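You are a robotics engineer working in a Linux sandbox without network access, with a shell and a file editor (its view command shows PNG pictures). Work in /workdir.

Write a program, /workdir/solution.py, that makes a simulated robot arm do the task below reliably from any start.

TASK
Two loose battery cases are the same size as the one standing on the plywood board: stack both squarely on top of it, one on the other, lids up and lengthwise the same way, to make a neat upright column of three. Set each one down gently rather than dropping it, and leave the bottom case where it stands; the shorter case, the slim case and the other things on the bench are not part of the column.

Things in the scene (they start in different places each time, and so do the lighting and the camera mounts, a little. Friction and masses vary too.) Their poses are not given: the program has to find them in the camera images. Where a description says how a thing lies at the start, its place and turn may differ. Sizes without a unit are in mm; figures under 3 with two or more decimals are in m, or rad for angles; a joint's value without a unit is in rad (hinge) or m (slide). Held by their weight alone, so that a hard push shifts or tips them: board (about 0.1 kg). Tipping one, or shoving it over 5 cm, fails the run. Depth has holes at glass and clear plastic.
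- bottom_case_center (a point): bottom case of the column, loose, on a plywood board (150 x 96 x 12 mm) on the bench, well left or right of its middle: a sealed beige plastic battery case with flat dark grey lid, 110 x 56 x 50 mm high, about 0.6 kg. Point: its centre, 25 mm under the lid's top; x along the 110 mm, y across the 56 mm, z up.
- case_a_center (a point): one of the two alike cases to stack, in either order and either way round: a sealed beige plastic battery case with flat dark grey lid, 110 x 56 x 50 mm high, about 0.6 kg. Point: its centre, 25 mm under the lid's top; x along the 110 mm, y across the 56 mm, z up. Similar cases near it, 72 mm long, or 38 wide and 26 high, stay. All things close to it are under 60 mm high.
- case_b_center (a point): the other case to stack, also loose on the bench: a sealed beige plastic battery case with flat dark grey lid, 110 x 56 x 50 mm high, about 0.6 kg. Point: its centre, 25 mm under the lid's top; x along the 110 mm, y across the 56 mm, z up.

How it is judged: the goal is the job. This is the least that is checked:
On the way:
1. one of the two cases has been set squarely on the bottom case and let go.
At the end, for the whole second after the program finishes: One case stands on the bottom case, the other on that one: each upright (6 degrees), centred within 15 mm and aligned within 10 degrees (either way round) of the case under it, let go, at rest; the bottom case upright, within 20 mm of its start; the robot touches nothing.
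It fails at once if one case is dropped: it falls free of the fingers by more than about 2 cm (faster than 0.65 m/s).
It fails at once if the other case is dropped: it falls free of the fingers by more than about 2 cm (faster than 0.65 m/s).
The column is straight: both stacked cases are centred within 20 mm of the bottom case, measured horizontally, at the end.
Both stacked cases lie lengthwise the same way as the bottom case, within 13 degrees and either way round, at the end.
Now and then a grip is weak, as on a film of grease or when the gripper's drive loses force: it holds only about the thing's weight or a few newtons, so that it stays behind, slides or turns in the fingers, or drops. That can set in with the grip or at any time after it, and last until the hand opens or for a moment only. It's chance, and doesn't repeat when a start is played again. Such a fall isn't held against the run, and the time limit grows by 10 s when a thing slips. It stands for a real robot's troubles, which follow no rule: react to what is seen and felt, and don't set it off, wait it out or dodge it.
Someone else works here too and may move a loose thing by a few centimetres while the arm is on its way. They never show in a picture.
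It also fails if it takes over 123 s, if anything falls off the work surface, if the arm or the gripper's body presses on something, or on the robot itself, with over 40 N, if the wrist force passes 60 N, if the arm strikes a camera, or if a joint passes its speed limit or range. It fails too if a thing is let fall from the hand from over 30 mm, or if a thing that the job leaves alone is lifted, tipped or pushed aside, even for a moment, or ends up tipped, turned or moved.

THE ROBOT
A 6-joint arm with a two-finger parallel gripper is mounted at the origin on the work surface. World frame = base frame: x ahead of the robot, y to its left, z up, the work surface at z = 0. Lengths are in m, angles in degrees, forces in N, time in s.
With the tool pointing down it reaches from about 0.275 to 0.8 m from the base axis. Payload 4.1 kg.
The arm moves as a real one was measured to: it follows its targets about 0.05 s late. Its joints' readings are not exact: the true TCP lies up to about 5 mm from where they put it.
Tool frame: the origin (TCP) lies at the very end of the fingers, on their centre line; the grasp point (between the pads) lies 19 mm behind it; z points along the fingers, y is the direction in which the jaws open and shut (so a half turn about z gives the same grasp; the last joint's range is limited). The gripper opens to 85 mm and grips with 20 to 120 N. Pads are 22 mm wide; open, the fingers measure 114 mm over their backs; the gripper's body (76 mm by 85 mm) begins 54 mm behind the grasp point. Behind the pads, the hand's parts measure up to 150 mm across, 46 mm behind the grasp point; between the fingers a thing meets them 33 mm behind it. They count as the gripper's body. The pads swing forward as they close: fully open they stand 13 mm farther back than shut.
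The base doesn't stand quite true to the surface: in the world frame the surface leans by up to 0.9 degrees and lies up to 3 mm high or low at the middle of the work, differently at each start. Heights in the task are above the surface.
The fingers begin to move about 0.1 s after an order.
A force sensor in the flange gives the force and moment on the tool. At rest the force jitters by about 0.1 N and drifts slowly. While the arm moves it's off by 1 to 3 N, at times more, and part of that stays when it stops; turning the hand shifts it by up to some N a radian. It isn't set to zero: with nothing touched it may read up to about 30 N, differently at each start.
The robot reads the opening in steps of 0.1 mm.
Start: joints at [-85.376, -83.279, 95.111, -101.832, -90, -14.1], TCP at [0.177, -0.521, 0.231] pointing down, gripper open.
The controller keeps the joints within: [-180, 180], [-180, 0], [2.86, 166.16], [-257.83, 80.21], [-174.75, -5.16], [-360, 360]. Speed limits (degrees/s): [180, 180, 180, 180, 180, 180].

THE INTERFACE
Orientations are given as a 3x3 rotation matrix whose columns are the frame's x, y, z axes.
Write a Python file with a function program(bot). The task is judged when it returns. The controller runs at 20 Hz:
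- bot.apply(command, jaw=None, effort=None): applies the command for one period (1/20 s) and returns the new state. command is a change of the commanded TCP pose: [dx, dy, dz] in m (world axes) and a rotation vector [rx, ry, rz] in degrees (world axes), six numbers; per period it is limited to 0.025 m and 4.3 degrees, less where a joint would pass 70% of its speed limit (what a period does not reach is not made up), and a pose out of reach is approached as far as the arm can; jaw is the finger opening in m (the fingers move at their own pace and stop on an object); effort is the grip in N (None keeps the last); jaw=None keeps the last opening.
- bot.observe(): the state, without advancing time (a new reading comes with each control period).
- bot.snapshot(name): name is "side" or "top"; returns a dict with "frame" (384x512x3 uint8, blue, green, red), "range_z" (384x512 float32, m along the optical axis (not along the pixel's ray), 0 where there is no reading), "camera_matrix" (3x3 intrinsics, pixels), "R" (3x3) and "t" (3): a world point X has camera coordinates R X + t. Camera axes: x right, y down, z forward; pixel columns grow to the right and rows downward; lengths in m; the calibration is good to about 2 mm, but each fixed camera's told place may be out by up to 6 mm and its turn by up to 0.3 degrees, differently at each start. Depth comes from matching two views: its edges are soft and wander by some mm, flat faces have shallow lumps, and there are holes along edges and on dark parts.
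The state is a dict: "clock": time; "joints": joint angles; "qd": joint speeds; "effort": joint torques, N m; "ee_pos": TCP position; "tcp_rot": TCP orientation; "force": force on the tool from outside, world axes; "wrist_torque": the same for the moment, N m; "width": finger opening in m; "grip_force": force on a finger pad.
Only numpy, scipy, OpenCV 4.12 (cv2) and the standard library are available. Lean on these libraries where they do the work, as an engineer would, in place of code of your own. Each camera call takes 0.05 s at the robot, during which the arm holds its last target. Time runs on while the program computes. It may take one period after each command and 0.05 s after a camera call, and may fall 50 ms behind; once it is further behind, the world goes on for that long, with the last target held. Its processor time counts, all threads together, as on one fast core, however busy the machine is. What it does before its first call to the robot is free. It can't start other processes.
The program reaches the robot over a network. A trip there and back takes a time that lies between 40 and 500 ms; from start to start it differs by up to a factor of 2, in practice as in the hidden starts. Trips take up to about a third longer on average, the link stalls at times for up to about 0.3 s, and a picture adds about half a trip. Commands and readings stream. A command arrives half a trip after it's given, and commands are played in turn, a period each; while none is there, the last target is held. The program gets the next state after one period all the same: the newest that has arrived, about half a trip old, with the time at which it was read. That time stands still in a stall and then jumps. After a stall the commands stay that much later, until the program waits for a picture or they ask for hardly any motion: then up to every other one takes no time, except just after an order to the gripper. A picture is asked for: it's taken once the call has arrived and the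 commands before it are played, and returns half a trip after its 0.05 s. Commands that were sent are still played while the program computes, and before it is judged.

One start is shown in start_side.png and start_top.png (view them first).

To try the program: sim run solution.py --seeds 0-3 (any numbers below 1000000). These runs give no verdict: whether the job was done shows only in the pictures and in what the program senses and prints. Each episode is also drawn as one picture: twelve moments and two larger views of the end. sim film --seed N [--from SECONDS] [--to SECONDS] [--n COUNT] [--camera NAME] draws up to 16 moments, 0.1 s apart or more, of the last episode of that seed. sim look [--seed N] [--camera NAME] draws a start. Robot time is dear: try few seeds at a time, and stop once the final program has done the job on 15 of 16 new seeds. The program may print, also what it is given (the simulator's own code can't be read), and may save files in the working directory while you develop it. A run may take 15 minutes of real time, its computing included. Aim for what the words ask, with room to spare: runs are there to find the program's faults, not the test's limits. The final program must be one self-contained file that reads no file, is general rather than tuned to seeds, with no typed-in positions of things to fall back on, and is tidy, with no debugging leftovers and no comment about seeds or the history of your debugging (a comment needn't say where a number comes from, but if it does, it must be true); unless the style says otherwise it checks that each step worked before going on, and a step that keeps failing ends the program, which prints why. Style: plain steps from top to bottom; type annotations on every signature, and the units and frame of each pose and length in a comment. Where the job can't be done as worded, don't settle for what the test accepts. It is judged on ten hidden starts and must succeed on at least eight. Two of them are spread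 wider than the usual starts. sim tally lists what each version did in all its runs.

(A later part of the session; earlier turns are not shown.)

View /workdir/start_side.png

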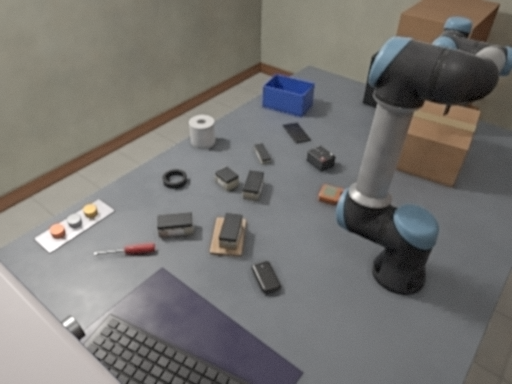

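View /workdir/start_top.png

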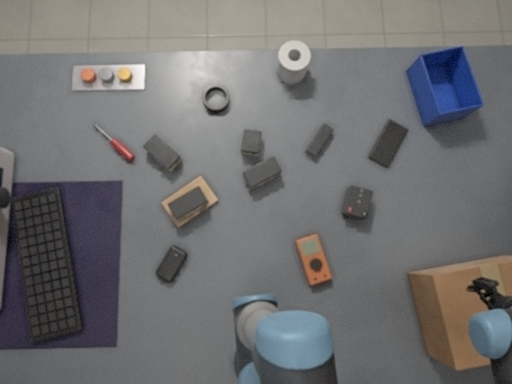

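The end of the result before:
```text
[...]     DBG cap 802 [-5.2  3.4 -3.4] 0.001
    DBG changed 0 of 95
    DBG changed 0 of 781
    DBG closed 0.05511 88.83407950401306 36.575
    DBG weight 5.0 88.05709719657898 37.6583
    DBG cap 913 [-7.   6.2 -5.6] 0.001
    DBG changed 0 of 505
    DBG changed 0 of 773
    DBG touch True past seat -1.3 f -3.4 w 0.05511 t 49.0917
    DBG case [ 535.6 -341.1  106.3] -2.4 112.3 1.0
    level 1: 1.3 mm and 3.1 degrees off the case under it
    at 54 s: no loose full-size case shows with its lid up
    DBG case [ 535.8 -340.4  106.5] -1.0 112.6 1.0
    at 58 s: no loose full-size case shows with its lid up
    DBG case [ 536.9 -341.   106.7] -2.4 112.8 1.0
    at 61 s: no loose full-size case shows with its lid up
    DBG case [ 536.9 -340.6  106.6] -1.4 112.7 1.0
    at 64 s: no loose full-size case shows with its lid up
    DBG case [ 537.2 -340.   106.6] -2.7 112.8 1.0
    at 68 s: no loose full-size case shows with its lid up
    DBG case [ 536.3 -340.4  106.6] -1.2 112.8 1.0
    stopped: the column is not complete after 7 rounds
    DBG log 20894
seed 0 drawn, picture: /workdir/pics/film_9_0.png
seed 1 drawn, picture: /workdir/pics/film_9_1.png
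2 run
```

View /workdir/pics/film_9_1.png

```bash
cd /workdir; cat > lg.py <<'E'
import numpy as np,sys
np.set_printoptions(precision=2,suppress=True,linewidth=170,threshold=10**6)
L=np.load(f"data/log{sys.argv[1]}.npy"); L[:,[1,2,3,4,8]]*=1e3
print(L[(L[:,0]>float(sys.argv[2]))&(L[:,0]<float(sys.argv[3]))][::int(sys.argv[4])])
E
python3 lg.py 20894 13 21 3; python3 lg.py 20894 46.5 50 1;  python3 lg.py 80814 21 24 1
```

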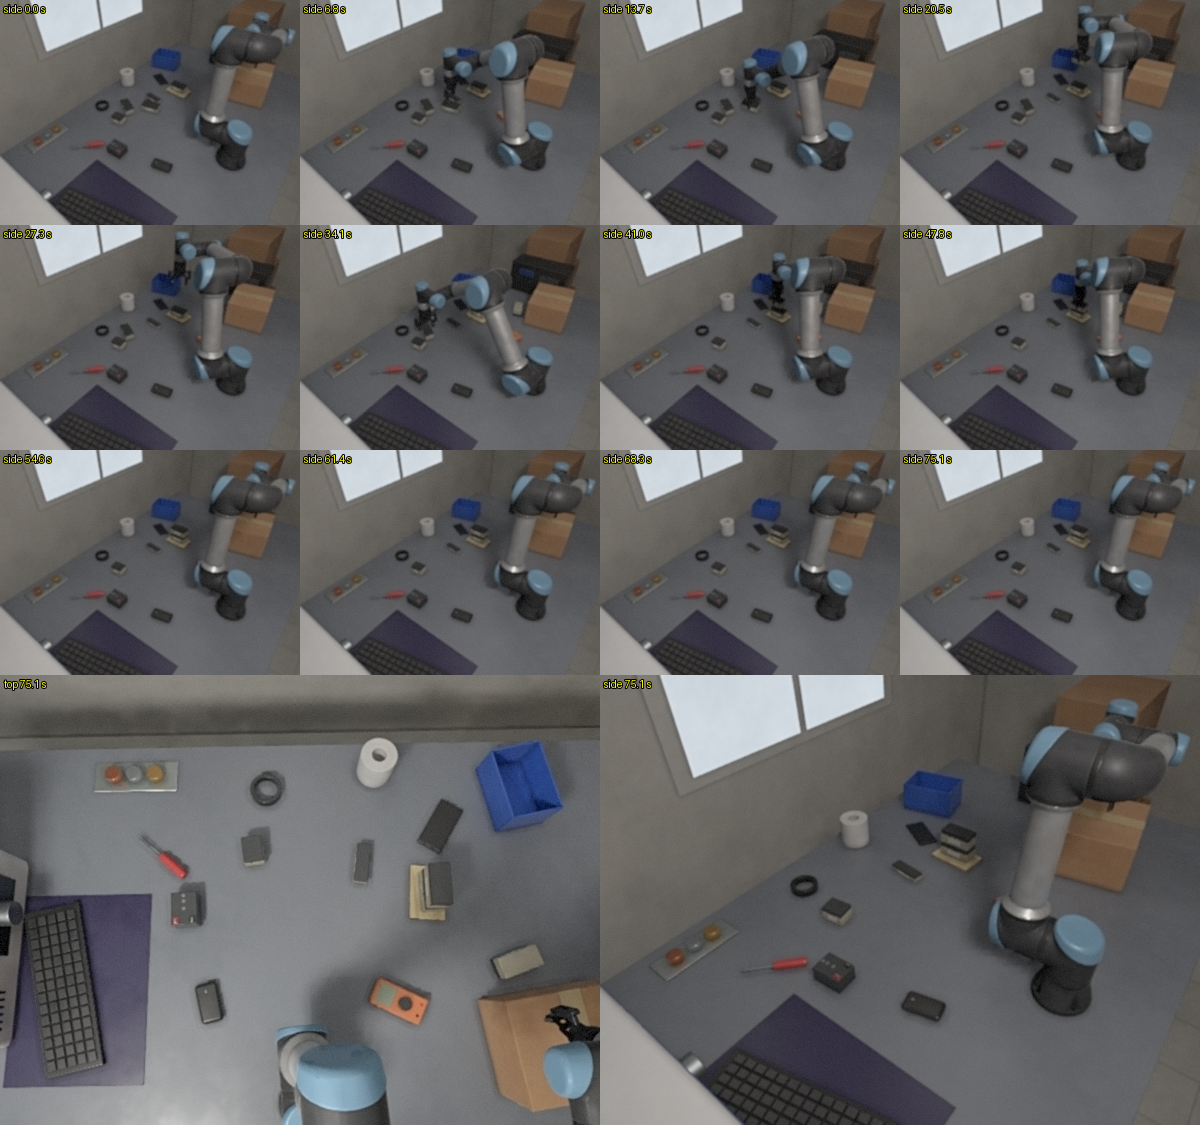

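```text
[[  13.07   15.98  573.35  -66.06   10.46    3.93   -6.57   -1.37   55.11   88.09    0.14    0.09   -0.14]
 [  13.22   24.24  573.35  -66.06   10.46    4.04   -6.68   -1.26   55.11   88.09    0.13    0.1    -0.15]
 [  13.36   25.07  573.35  -66.06   10.47    3.88   -6.53   -1.38   55.11   88.09    0.13    0.08   -0.12]
 [  13.43   25.07  573.35  -66.05   10.46    3.87   -6.3    -1.35   55.11   88.09    0.16    0.1    -0.13]
 [  13.65   25.07  572.74  -65.89   17.43    4.37   -6.89  -12.37   55.11   87.34   -0.05    0.07   -0.12]
 [  13.82   25.07  573.1   -66.01   24.72    4.5    -7.08  -11.9    55.11   87.33   -0.05    0.06   -0.12]
 [  13.95   25.07  572.95  -65.97   24.7     3.68   -6.63  -12.51   55.11   87.34   -0.05    0.07   -0.09]
 [  14.11   29.    572.92  -65.96   24.63    3.8    -6.7   -12.28   55.11   87.34   -0.04    0.06   -0.1 ]
 [  14.25   46.27  572.95  -65.98   24.65    3.94   -6.43  -13.11   55.11   85.05    0.03    0.03   -0.14]
 [  14.38   70.78  572.95  -65.97   24.65    2.81   -6.58  -12.95   55.     90.89    0.      0.18   -0.1 ]
 [  14.5    95.28  572.91  -65.96   24.65    3.45   -6.42  -13.13   55.     90.85   -0.04    0.03   -0.13]
 [  14.69  112.55  572.7   -65.9    35.44    3.16   -7.    -11.9    55.     90.85   -0.      0.21   -0.1 ]
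 [  14.81  116.48  572.57  -65.86   45.34    3.49   -6.84  -14.3    55.     90.87   -0.03    0.11   -0.12]
 [  14.96  116.48  572.92  -65.96   69.96    3.2    -8.14  -12.36   55.     90.85   -0.04    0.04   -0.12]
 [  15.17  116.48  573.11  -66.02  102.64    3.57   -7.31  -11.59   55.     90.84   -0.06    0.04   -0.11]
 [  15.31  116.48  573.2   -66.05  115.02    3.3    -6.54  -11.17   55.     90.83   -0.05    0.05   -0.11]
 [  15.43  116.48  573.27  -67.73  116.24    3.48   -6.48  -11.     55.     90.85    0.08    0.07   -0.11]
 [  15.59  116.48  574.56  -79.47  116.04    2.63   -5.15  -12.06   55.     90.85    0.24    0.06   -0.12]
 [  15.76  116.48  576.62 -104.55  116.03    3.96   -4.64  -13.18   55.     90.85    0.06    0.05   -0.11]
 [  15.9   116.48  577.61 -133.96  115.98    3.98   -6.46  -13.47   55.     90.85    0.02    0.04   -0.1 ]
 [  16.07  116.48  576.53 -174.58  115.99    3.19   -7.67  -13.39   55.     90.85    0.01    0.01   -0.1 ]
 [  16.18  116.48  573.86 -205.01  115.98    2.33   -5.91  -11.39   55.     90.85   -0.01    0.02   -0.1 ]
 [  16.32  116.48  568.49 -241.91  115.96    4.72   -6.58  -11.4    55.     90.85   -0.07    0.03   -0.09]
 [  16.51  116.48  559.03 -285.77  116.02    2.81   -9.14  -12.56   55.     90.84   -0.14    0.03   -0.11]
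 [  16.67  116.48  550.38 -316.34  115.92    3.7    -9.7   -11.26   55.     90.84   -0.2     0.08   -0.1 ]
 [  16.82  116.48  543.93 -335.95  115.9     3.57   -8.26  -12.33   55.     90.84   -0.21    0.1    -0.11]
 [  16.95  116.48  541.25 -343.53  115.89    3.65   -8.7   -11.17   55.     90.84   -0.15    0.09   -0.1 ]
 [  17.11  116.48  541.17 -343.75  115.9     3.96   -8.01  -11.35   55.     90.84   -0.02    0.04   -0.09]
 [  17.26  116.48  541.21 -343.7   115.93    3.85   -8.    -11.49   55.     90.84   -0.02    0.05   -0.11]
 [  17.38  116.48  541.21 -343.7   115.94    3.9    -7.82  -11.55   55.     90.84   -0.04    0.03   -0.1 ]
 [  17.48  116.48  541.21 -343.69  115.93    3.86   -7.65  -11.36   55.     90.84   -0.03    0.04   -0.1 ]
 [  17.67  116.48  541.22 -343.69  115.93    3.91   -7.76  -11.45   55.     90.84   -0.04    0.05   -0.1 ]
 [  17.77  116.48  541.22 -343.69  115.94    4.02   -7.8   -11.38   55.     90.84   -0.02    0.03   -0.1 ]
 [  18.    116.48  541.21 -343.7   115.93    4.07   -7.69  -11.28   55.     90.84   -0.02    0.04   -0.1 ]
 [  18.15  116.48  541.21 -343.69  115.93    3.99   -7.82  -11.58   55.     90.84   -0.03    0.03   -0.12]
 [  18.32  116.48  541.21 -343.7   115.93    3.89   -7.8   -11.45   55.     90.84   -0.04    0.04   -0.11]
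 [  18.46  116.48  541.21 -343.69  115.93    3.92   -8.04  -11.16   55.     90.84   -0.04    0.05   -0.09]
 [  18.61  116.48  541.21 -343.7   115.93    4.05   -7.76  -11.56   55.     90.84   -0.02    0.04   -0.11]
 [  18.73  116.48  541.21 -343.69  115.93    3.87   -7.79  -11.48   55.     90.84   -0.04    0.04   -0.12]
 [  18.89  116.48  541.22 -343.69  115.93    3.99   -7.88  -11.49   55.     90.84   -0.04    0.04   -0.11]
 [  19.04  120.18  541.22 -343.68  115.94    4.05   -7.99  -11.51   55.     90.84   -0.04    0.02   -0.11]
 [  19.15  139.33  541.21 -343.7   115.93    4.02   -7.95  -11.53   55.     90.84   -0.02    0.04   -0.1 ]
 [  19.36  167.67  541.21 -343.7   115.93    3.88   -7.81  -11.46   55.     90.84   -0.04    0.04   -0.11]
 [  19.5   198.3   541.14 -343.62  116.37    3.99   -7.92  -11.81   55.     90.85   -0.04    0.     -0.11]
 [  19.62  224.34  541.19 -343.69  124.02    3.58   -8.15   -8.57   55.     90.81   -0.02    0.04   -0.1 ]
 [  19.81  238.89  541.08 -343.58  142.99    5.6    -9.61  -12.55   55.     90.86   -0.04    0.02   -0.12]
 [  19.93  240.    541.21 -343.69  165.54    3.86   -8.72  -13.09   55.     90.86   -0.03    0.02   -0.1 ]
 [  20.09  240.    541.31 -343.78  199.65    3.77   -7.47  -12.52   55.     90.85   -0.02    0.05   -0.11]
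 [  20.25  240.    541.38 -343.84  226.55    4.87   -7.47  -11.31   55.     90.85   -0.05    0.05   -0.1 ]
 [  20.39  240.    541.43 -343.89  239.32    4.79   -8.21  -10.16   55.     90.84   -0.04    0.04   -0.09]
 [  20.55  240.    537.17 -347.9   240.07    5.32   -7.61  -11.38   55.     90.86    0.1    -0.09   -0.12]
 [  20.72  240.    518.1  -366.31  239.96    6.23   -8.43  -10.99   55.     90.85    0.09   -0.14   -0.1 ]
 [  20.87  240.    489.24 -391.42  239.97    4.56  -10.71  -12.27   55.     90.85    0.05   -0.1    -0.1 ]
 [  20.93  240.    475.42 -402.39  239.97    5.71  -10.41  -11.64   55.     90.85    0.03   -0.1    -0.08]]
[[  46.54   78.24  542.35 -345.81   85.26    4.17   -8.34  -10.72   55.11   88.14   -0.03    0.03   -0.11]
 [  46.6    77.64  542.35 -345.79   84.57    3.76   -8.58  -10.74   55.11   88.14   -0.02    0.04   -0.12]
 [  46.65   77.04  542.34 -345.79   83.97    4.15   -8.78  -11.07   55.11   88.14   -0.01    0.05   -0.11]
 [  46.7    76.84  542.33 -345.78   83.37    4.21   -8.58  -10.9    55.11   88.14   -0.05    0.04   -0.12]
 [  46.73   76.64  542.32 -345.78   82.98    4.31   -8.69  -10.79   55.11   88.14   -0.03    0.02   -0.1 ]
 [  46.78   76.44  542.31 -345.78   82.38    4.59   -8.66  -10.81   55.11   88.14   -0.03    0.02   -0.12]
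 [  46.84   76.24  542.3  -345.77   81.67    4.67   -8.19  -10.87   55.11   88.14   -0.03    0.06   -0.1 ]
 [  46.89   76.04  542.29 -345.77   81.08    4.45   -8.14  -10.75   55.11   88.14   -0.04    0.03   -0.11]
 [  46.92   75.84  542.28 -345.76   80.68    4.15   -7.73  -10.5    55.11   88.14   -0.05    0.03   -0.1 ]
 [  46.94   75.64  542.28 -345.77   80.49    3.89   -7.67  -10.56   55.11   88.14   -0.02    0.03   -0.12]
 [  46.99   75.44  542.28 -345.77   79.89    4.21   -8.22  -10.37   55.11   88.14   -0.02    0.03   -0.11]
 [  47.04   75.24  542.26 -345.77   79.3     3.97   -8.05  -10.7    55.11   88.14   -0.03    0.05   -0.1 ]
 [  47.16   75.04  542.25 -345.75   77.9     4.12   -7.96  -10.89   55.11   88.14   -0.02    0.05   -0.11]
 [  47.21   74.84  542.23 -345.75   77.31    3.95   -8.22  -10.88   55.11   88.14   -0.03    0.04   -0.11]
 [  47.26   74.64  542.21 -345.72   76.92    4.1    -8.18  -11.     55.11   88.14   -0.04    0.04   -0.11]
 [  47.31   74.44  542.21 -345.74   76.72    4.17   -8.36  -11.16   55.11   88.14   -0.03    0.05   -0.1 ]
 [  47.36   74.24  542.22 -345.75   76.55    3.92   -8.41  -10.98   55.11   88.14   -0.03    0.04   -0.12]
 [  47.41   74.04  542.22 -345.75   76.37    4.14   -8.69  -10.73   55.11   88.14   -0.03    0.03   -0.12]
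 [  47.46   73.84  542.21 -345.73   76.15    4.06   -8.59  -10.33   55.11   88.14   -0.05    0.03   -0.12]
 [  47.5    73.64  542.21 -345.74   76.      4.2    -8.53  -10.54   55.11   88.14   -0.02    0.05   -0.12]
 [  47.53   73.44  542.2  -345.75   75.87    4.09   -8.39  -10.54   55.11   88.14   -0.03    0.05   -0.12]
 [  47.58   73.24  542.21 -345.74   75.67    3.98   -8.95  -10.94   55.11   88.14   -0.02    0.03   -0.11]
 [  47.66   73.04  542.2  -345.74   75.37    4.24   -8.7   -10.65   55.11   88.14   -0.04    0.04   -0.1 ]
 [  47.71   72.84  542.2  -345.73   75.16    4.37   -8.61  -10.69   55.11   88.14   -0.04    0.05   -0.11]
 [  47.74   72.64  542.2  -345.73   75.02    4.34   -8.27  -10.61   55.11   88.14   -0.06    0.03   -0.11]
 [  47.79   72.44  542.19 -345.74   74.83    4.4    -8.03  -10.49   55.11   88.14   -0.04    0.05   -0.12]
 [  47.84   72.25  542.19 -345.74   74.63    4.5    -8.37  -10.41   55.11   88.14   -0.04    0.03   -0.1 ]
 [  47.91   72.05  542.19 -345.73   74.36    4.39   -8.18  -10.62   55.11   88.14   -0.02    0.02   -0.1 ]
 [  47.96   71.85  542.19 -345.74   74.16    4.71   -8.18  -10.48   55.11   88.14   -0.03    0.04   -0.12]
 [  48.     71.65  542.18 -345.73   74.      4.66   -8.24  -10.1    55.11   88.14   -0.03    0.02   -0.1 ]
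 [  48.05   71.45  542.18 -345.73   73.8     4.87   -8.38  -10.01   55.11   88.14   -0.02    0.04   -0.1 ]
 [  48.11   71.25  542.17 -345.73   73.57    4.65   -8.28  -10.51   55.11   88.14   -0.03    0.01   -0.12]
 [  48.16   71.05  542.2  -345.76   73.45    3.88   -7.3    -6.79   55.11   88.08    0.15    0.27   -0.13]
 [  48.21   70.85  542.26 -345.81   73.42    4.21   -6.89   -5.43   55.11   88.24    0.19    0.36   -0.13]
 [  48.26   70.65  542.3  -345.86   73.38    3.12   -6.61   -3.29   55.11   88.52    0.26    0.48   -0.15]
 [  48.3    73.38  542.33 -345.89   73.34    3.01   -6.16   -2.06   55.11   88.75    0.33    0.62   -0.15]
 [  48.35   73.38  542.37 -345.94   73.29    2.66   -5.92   -0.25   55.11   88.99    0.39    0.72   -0.17]
 [  48.4    73.38  542.42 -346.     73.27    2.4    -5.26    1.77   55.11   89.2     0.44    0.88   -0.17]
 [  48.45   73.38  542.47 -346.04   73.23    1.6    -5.26    3.56   55.11   89.41    0.5     1.01   -0.17]
 [  48.5    73.38  542.5  -346.09   73.19    1.46   -4.53    5.48   55.11   89.62    0.6     1.16   -0.17]
 [  48.55   73.38  542.55 -346.15   73.15    0.82   -4.46    7.21   55.11   89.84    0.67    1.3    -0.17]
 [  48.6    73.38  542.59 -346.2    73.11    0.32   -4.04    9.35   55.11   90.04    0.78    1.43   -0.19]
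 [  48.66   73.38  542.64 -346.24   73.08   -0.48   -3.28   11.31   55.11   90.25    0.9     1.59   -0.18]
 [  48.71   73.38  542.69 -346.28   73.04   -0.44   -3.02   13.44   55.11   90.43    1.02    1.72   -0.18]
 [  48.76   73.38  542.75 -346.32   73.01   -0.98   -2.39   15.19   55.11   90.6     1.13    1.86   -0.19]
 [  48.8    73.38  542.79 -346.36   73.01   -0.95   -2.38   16.46   55.11   90.73    1.18    1.9    -0.21]
 [  48.85   73.38  542.61 -346.12   73.57    4.27   -8.23  -10.4    55.11   87.87   -0.04    0.09   -0.1 ]
 [  48.9    73.38  542.35 -345.85   73.91    4.52   -8.12   -9.75   55.11   87.83   -0.01    0.03   -0.13]
 [  48.95   73.38  542.26 -345.8    73.77    4.27   -8.38  -10.34   55.11   87.84   -0.05    0.03   -0.12]
 [  48.99   73.38  542.22 -345.76   73.6     4.44   -8.22  -10.51   55.11   87.84   -0.04    0.04   -0.12]
 [  49.04   73.38  542.19 -345.74   73.5     4.52   -8.58   -9.41   55.11   87.82    0.02    0.08   -0.12]
 [  49.09   73.38  542.2  -345.74   73.51    4.38   -8.31   -9.28   55.11   87.82   -0.      0.07   -0.11]
 [  49.14   73.38  542.2  -345.75   73.51    4.36   -8.32   -9.37   55.11   87.82   -0.01    0.09   -0.11]
 [  49.19   73.38  542.19 -345.73   73.5     4.49   -8.36   -9.38   55.11   87.82    0.02    0.08   -0.13]
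 [  49.3    73.38  542.2  -345.74   73.5     4.29   -8.47   -9.37   55.11   87.82    0.01    0.09   -0.12]
 [  49.33   73.38  542.19 -345.75   73.51    4.51   -8.26   -9.46   55.11   87.82    0.01    0.1    -0.13]
 [  49.38   73.38  542.2  -345.74   73.51    4.54   -8.25   -9.42   55.11   87.82    0.01    0.1    -0.13]
 [  49.42   73.38  542.19 -345.75   73.5     4.56   -8.47   -9.24   55.11   87.82    0.01    0.07   -0.13]
 [  49.51   73.38  542.21 -345.75   73.51    4.45   -8.55   -9.41   55.11   87.82    0.03    0.08   -0.12]
 [  49.56   73.38  542.19 -345.74   73.5     4.42   -8.33   -9.36   55.11   87.82    0.01    0.07   -0.12]
 [  49.58   73.38  542.2  -345.74   73.51    4.41   -8.3    -9.57   55.11   87.82    0.01    0.1    -0.14]
 [  49.63   73.38  542.2  -345.73   73.49    4.33   -8.41   -9.45   55.11   87.82    0.01    0.08   -0.13]
 [  49.68   73.38  542.2  -345.76   73.51    4.42   -8.38   -9.53   55.11   87.82    0.02    0.09   -0.11]
 [  49.73   73.38  542.28 -345.83   73.63    4.85   -9.28   -5.56   60.94    0.     -0.05    0.03   -0.12]
 [  49.78   73.38  542.38 -345.93   73.85    4.94   -9.12   -5.67   67.98    0.     -0.04    0.04   -0.11]
 [  49.85   73.38  542.39 -345.94   73.91    4.71   -8.89   -5.69   77.11    0.     -0.03    0.04   -0.13]
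 [  49.9    73.38  542.39 -345.94   73.92    4.67   -9.05   -5.42   81.73    0.     -0.04    0.04   -0.13]
 [  49.92   73.93  542.4  -345.95   73.93    4.88   -9.03   -5.61   81.95    0.     -0.05    0.03   -0.13]
 [  49.97   75.49  542.4  -345.94   73.94    4.83   -8.86   -5.61   81.95    0.     -0.02    0.05   -0.13]]
[[  21.01   75.87  441.88 -276.03   76.83   -1.25   10.8   -29.89   55.11   86.43    0.09    0.04    0.02]
 [  21.04   75.67  441.88 -276.03   76.7    -1.23   10.57  -29.77   55.11   86.43    0.1     0.04    0.04]
 [  21.07   75.47  441.88 -276.01   76.55   -0.81   10.6   -29.93   55.11   86.43    0.09    0.05    0.03]
 [  21.12   75.27  441.88 -276.01   76.36   -1.12   10.65  -29.72   55.11   86.43    0.11    0.06    0.03]
 [  21.19   75.07  441.88 -276.01   76.1    -0.92   10.56  -29.44   55.11   86.43    0.1     0.05    0.03]
 [  21.24   74.87  441.88 -276.01   75.9    -1.04   10.56  -29.42   55.11   86.43    0.1     0.03    0.04]
 [  21.31   74.67  441.88 -276.01   75.63   -1.54   10.86  -29.87   55.11   86.43    0.11    0.06    0.04]
 [  21.37   74.47  441.88 -276.     75.4    -1.34   10.93  -29.28   55.11   86.43    0.1     0.06    0.03]
 [  21.4    74.27  441.88 -275.99   75.26   -1.08   11.16  -29.34   55.11   86.43    0.12    0.05    0.02]
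 [  21.45   74.07  441.87 -276.     75.06   -1.06   10.99  -29.55   55.11   86.43    0.11    0.07    0.02]
 [  21.51   73.87  441.87 -276.     74.85   -1.37   11.29  -29.84   55.11   86.43    0.12    0.05    0.03]
 [  21.56   73.67  441.88 -276.     74.67   -1.19   11.12  -29.93   55.11   86.43    0.09    0.05    0.04]
 [  21.61   73.47  441.87 -275.99   74.46   -1.16   11.09  -30.12   55.11   86.43    0.1     0.04    0.02]
 [  21.66   73.27  441.88 -275.99   74.26   -1.16   11.21  -30.23   55.11   86.43    0.11    0.04    0.  ]
 [  21.71   73.07  441.87 -275.99   74.07   -1.18   10.96  -30.24   55.11   86.43    0.12    0.05    0.02]
 [  21.75   72.87  441.87 -275.98   73.89   -1.02   11.68  -30.13   55.11   86.43    0.11    0.03    0.01]
 [  21.81   72.67  441.88 -275.99   73.67   -0.87   11.21  -30.04   55.11   86.43    0.11    0.05    0.02]
 [  21.86   72.47  441.87 -276.     73.47   -1.52   11.18  -27.59   55.11   86.46    0.18    0.13    0.04]
 [  21.91   72.27  441.94 -276.05   73.39   -2.03   11.71  -25.14   55.11   86.67    0.28    0.19    0.04]
 [  21.94   72.07  442.   -276.12   73.38   -2.39   12.4   -23.37   55.11   86.91    0.34    0.27    0.03]
 [  22.01   71.87  442.08 -276.19   73.31   -3.38   13.23  -19.81   55.11   87.33    0.55    0.52    0.03]
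 [  22.06   73.31  442.14 -276.25   73.28   -4.12   13.82  -16.78   55.11   87.55    0.75    0.73    0.04]
 [  22.11   73.31  442.2  -276.31   73.25   -4.79   14.25  -13.99   55.11   87.74    0.95    0.91    0.04]
 [  22.15   73.31  442.25 -276.36   73.21   -5.72   14.93  -11.53   55.11   88.14    1.15    1.11    0.03]
 [  22.15   73.31  442.25 -276.36   73.21   -5.72   14.93  -11.53   55.11   88.14    1.15    1.11    0.03]
 [  22.15   73.31  442.25 -276.36   73.21   -5.72   14.93  -11.53   55.11   88.14    1.15    1.11    0.03]
 [  22.15   73.31  442.25 -276.36   73.21   -5.72   14.93  -11.53   55.11   88.14    1.15    1.11    0.03]
 [  22.36   73.31  442.4  -276.5    73.29   -0.38   10.66  -21.81   55.11   87.7     0.09   -0.13    0.04]
 [  22.41   73.31  442.13 -276.23   73.39   -0.84   11.03  -28.36   55.11   86.52    0.03   -0.07    0.01]
 [  22.46   73.31  442.1  -276.21   73.36   -1.08   11.43  -25.95   55.11   86.77    0.08   -0.02    0.02]
 [  22.51   73.31  442.11 -276.23   73.36   -1.3    11.57  -24.75   55.11   86.89    0.11    0.      0.04]
 [  22.56   73.31  442.1  -276.22   73.36   -1.33   11.3   -24.57   55.11   86.93    0.11    0.04    0.03]
 [  22.61   73.31  442.11 -276.24   73.36   -1.65   11.6   -24.51   55.11   86.93    0.12    0.03    0.04]
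 [  22.63   73.31  442.11 -276.22   73.35   -1.4    11.51  -24.67   55.11   86.93    0.13    0.05    0.02]
 [  22.68   73.31  442.12 -276.22   73.35   -1.45   11.19  -24.54   55.11   86.94    0.13    0.05    0.04]
 [  22.76   73.31  442.12 -276.22   73.36   -1.76   11.65  -24.38   55.11   86.94    0.12    0.03    0.04]
 [  22.81   73.31  442.11 -276.23   73.36   -1.68   11.44  -24.42   55.11   86.94    0.12    0.04    0.03]
 [  22.83   73.31  442.11 -276.22   73.36   -1.32   11.63  -24.22   55.11   86.94    0.12    0.05    0.03]
 [  22.88   73.31  442.11 -276.22   73.36   -1.44   11.53  -24.58   55.11   86.94    0.13    0.07    0.01]
 [  22.99   73.31  442.11 -276.22   73.35   -1.39   11.67  -24.51   55.11   86.94    0.11    0.04    0.03]
 [  23.06   73.31  442.11 -276.23   73.36   -1.54   11.44  -24.48   55.11   86.94    0.14    0.03    0.03]
 [  23.11   73.31  442.11 -276.23   73.36   -1.4    11.5   -24.48   55.11   86.94    0.12    0.04    0.02]
 [  23.15   73.31  442.11 -276.23   73.36   -1.39   11.6   -24.6    55.11   86.94    0.12    0.04    0.01]
 [  23.2    73.31  442.11 -276.23   73.36   -1.5    11.53  -24.42   55.11   86.94    0.12    0.04    0.03]
 [  23.26   73.31  442.11 -276.22   73.35   -1.37   11.46  -24.52   55.11   86.94    0.15    0.05    0.04]
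 [  23.3    73.31  442.1  -276.21   73.34   -0.21   11.2   -28.1    55.66   37.19    0.13   -0.03    0.04]
 [  23.35   73.31  442.06 -276.18   73.27   -0.82   11.13  -25.02   62.15    0.      0.1     0.1     0.03]
 [  23.4    73.31  442.08 -276.2    73.29   -0.89   11.    -24.95   69.19    0.      0.1     0.08    0.01]
 [  23.45   73.31  442.09 -276.2    73.32   -1.02   10.97  -25.08   76.01    0.      0.11    0.07    0.02]
 [  23.51   73.31  442.08 -276.22   73.32   -0.9    11.01  -24.91   81.73    0.      0.1     0.06    0.03]
 [  23.56   73.82  442.09 -276.21   73.31   -0.88   10.93  -24.97   81.95    0.      0.12    0.09    0.02]
 [  23.61   75.28  442.08 -276.21   73.31   -0.96   11.04  -25.11   81.95    0.      0.12    0.07    0.02]
 [  23.66   77.61  442.09 -276.21   73.32   -0.93   10.99  -25.12   81.95    0.      0.12    0.07    0.02]
 [  23.7    80.7   442.08 -276.22   73.31   -0.89   10.89  -24.82   81.95    0.      0.12    0.06    0.05]
 [  23.74   84.45  442.08 -276.2    73.31   -0.86   10.95  -25.15   81.95    0.      0.12    0.06    0.02]
 [  23.79   88.78  442.08 -276.2    73.3    -1.11   10.95  -25.04   81.95    0.      0.12    0.06    0.  ]
 [  23.86   93.59  442.04 -276.17   73.52   -0.8    10.81  -25.47   81.95    0.      0.1     0.06    0.03]
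 [  23.91   98.78  442.01 -276.15   74.43   -0.76   10.6   -25.78   81.95    0.      0.11    0.08    0.04]
 [  23.93  104.26  441.99 -276.16   75.23   -0.5    10.87  -26.33   81.95    0.      0.1     0.05    0.03]
 [  23.98  109.93  441.99 -276.18   77.05   -1.06   10.08  -26.47   81.95    0.      0.1     0.08    0.04]]
```

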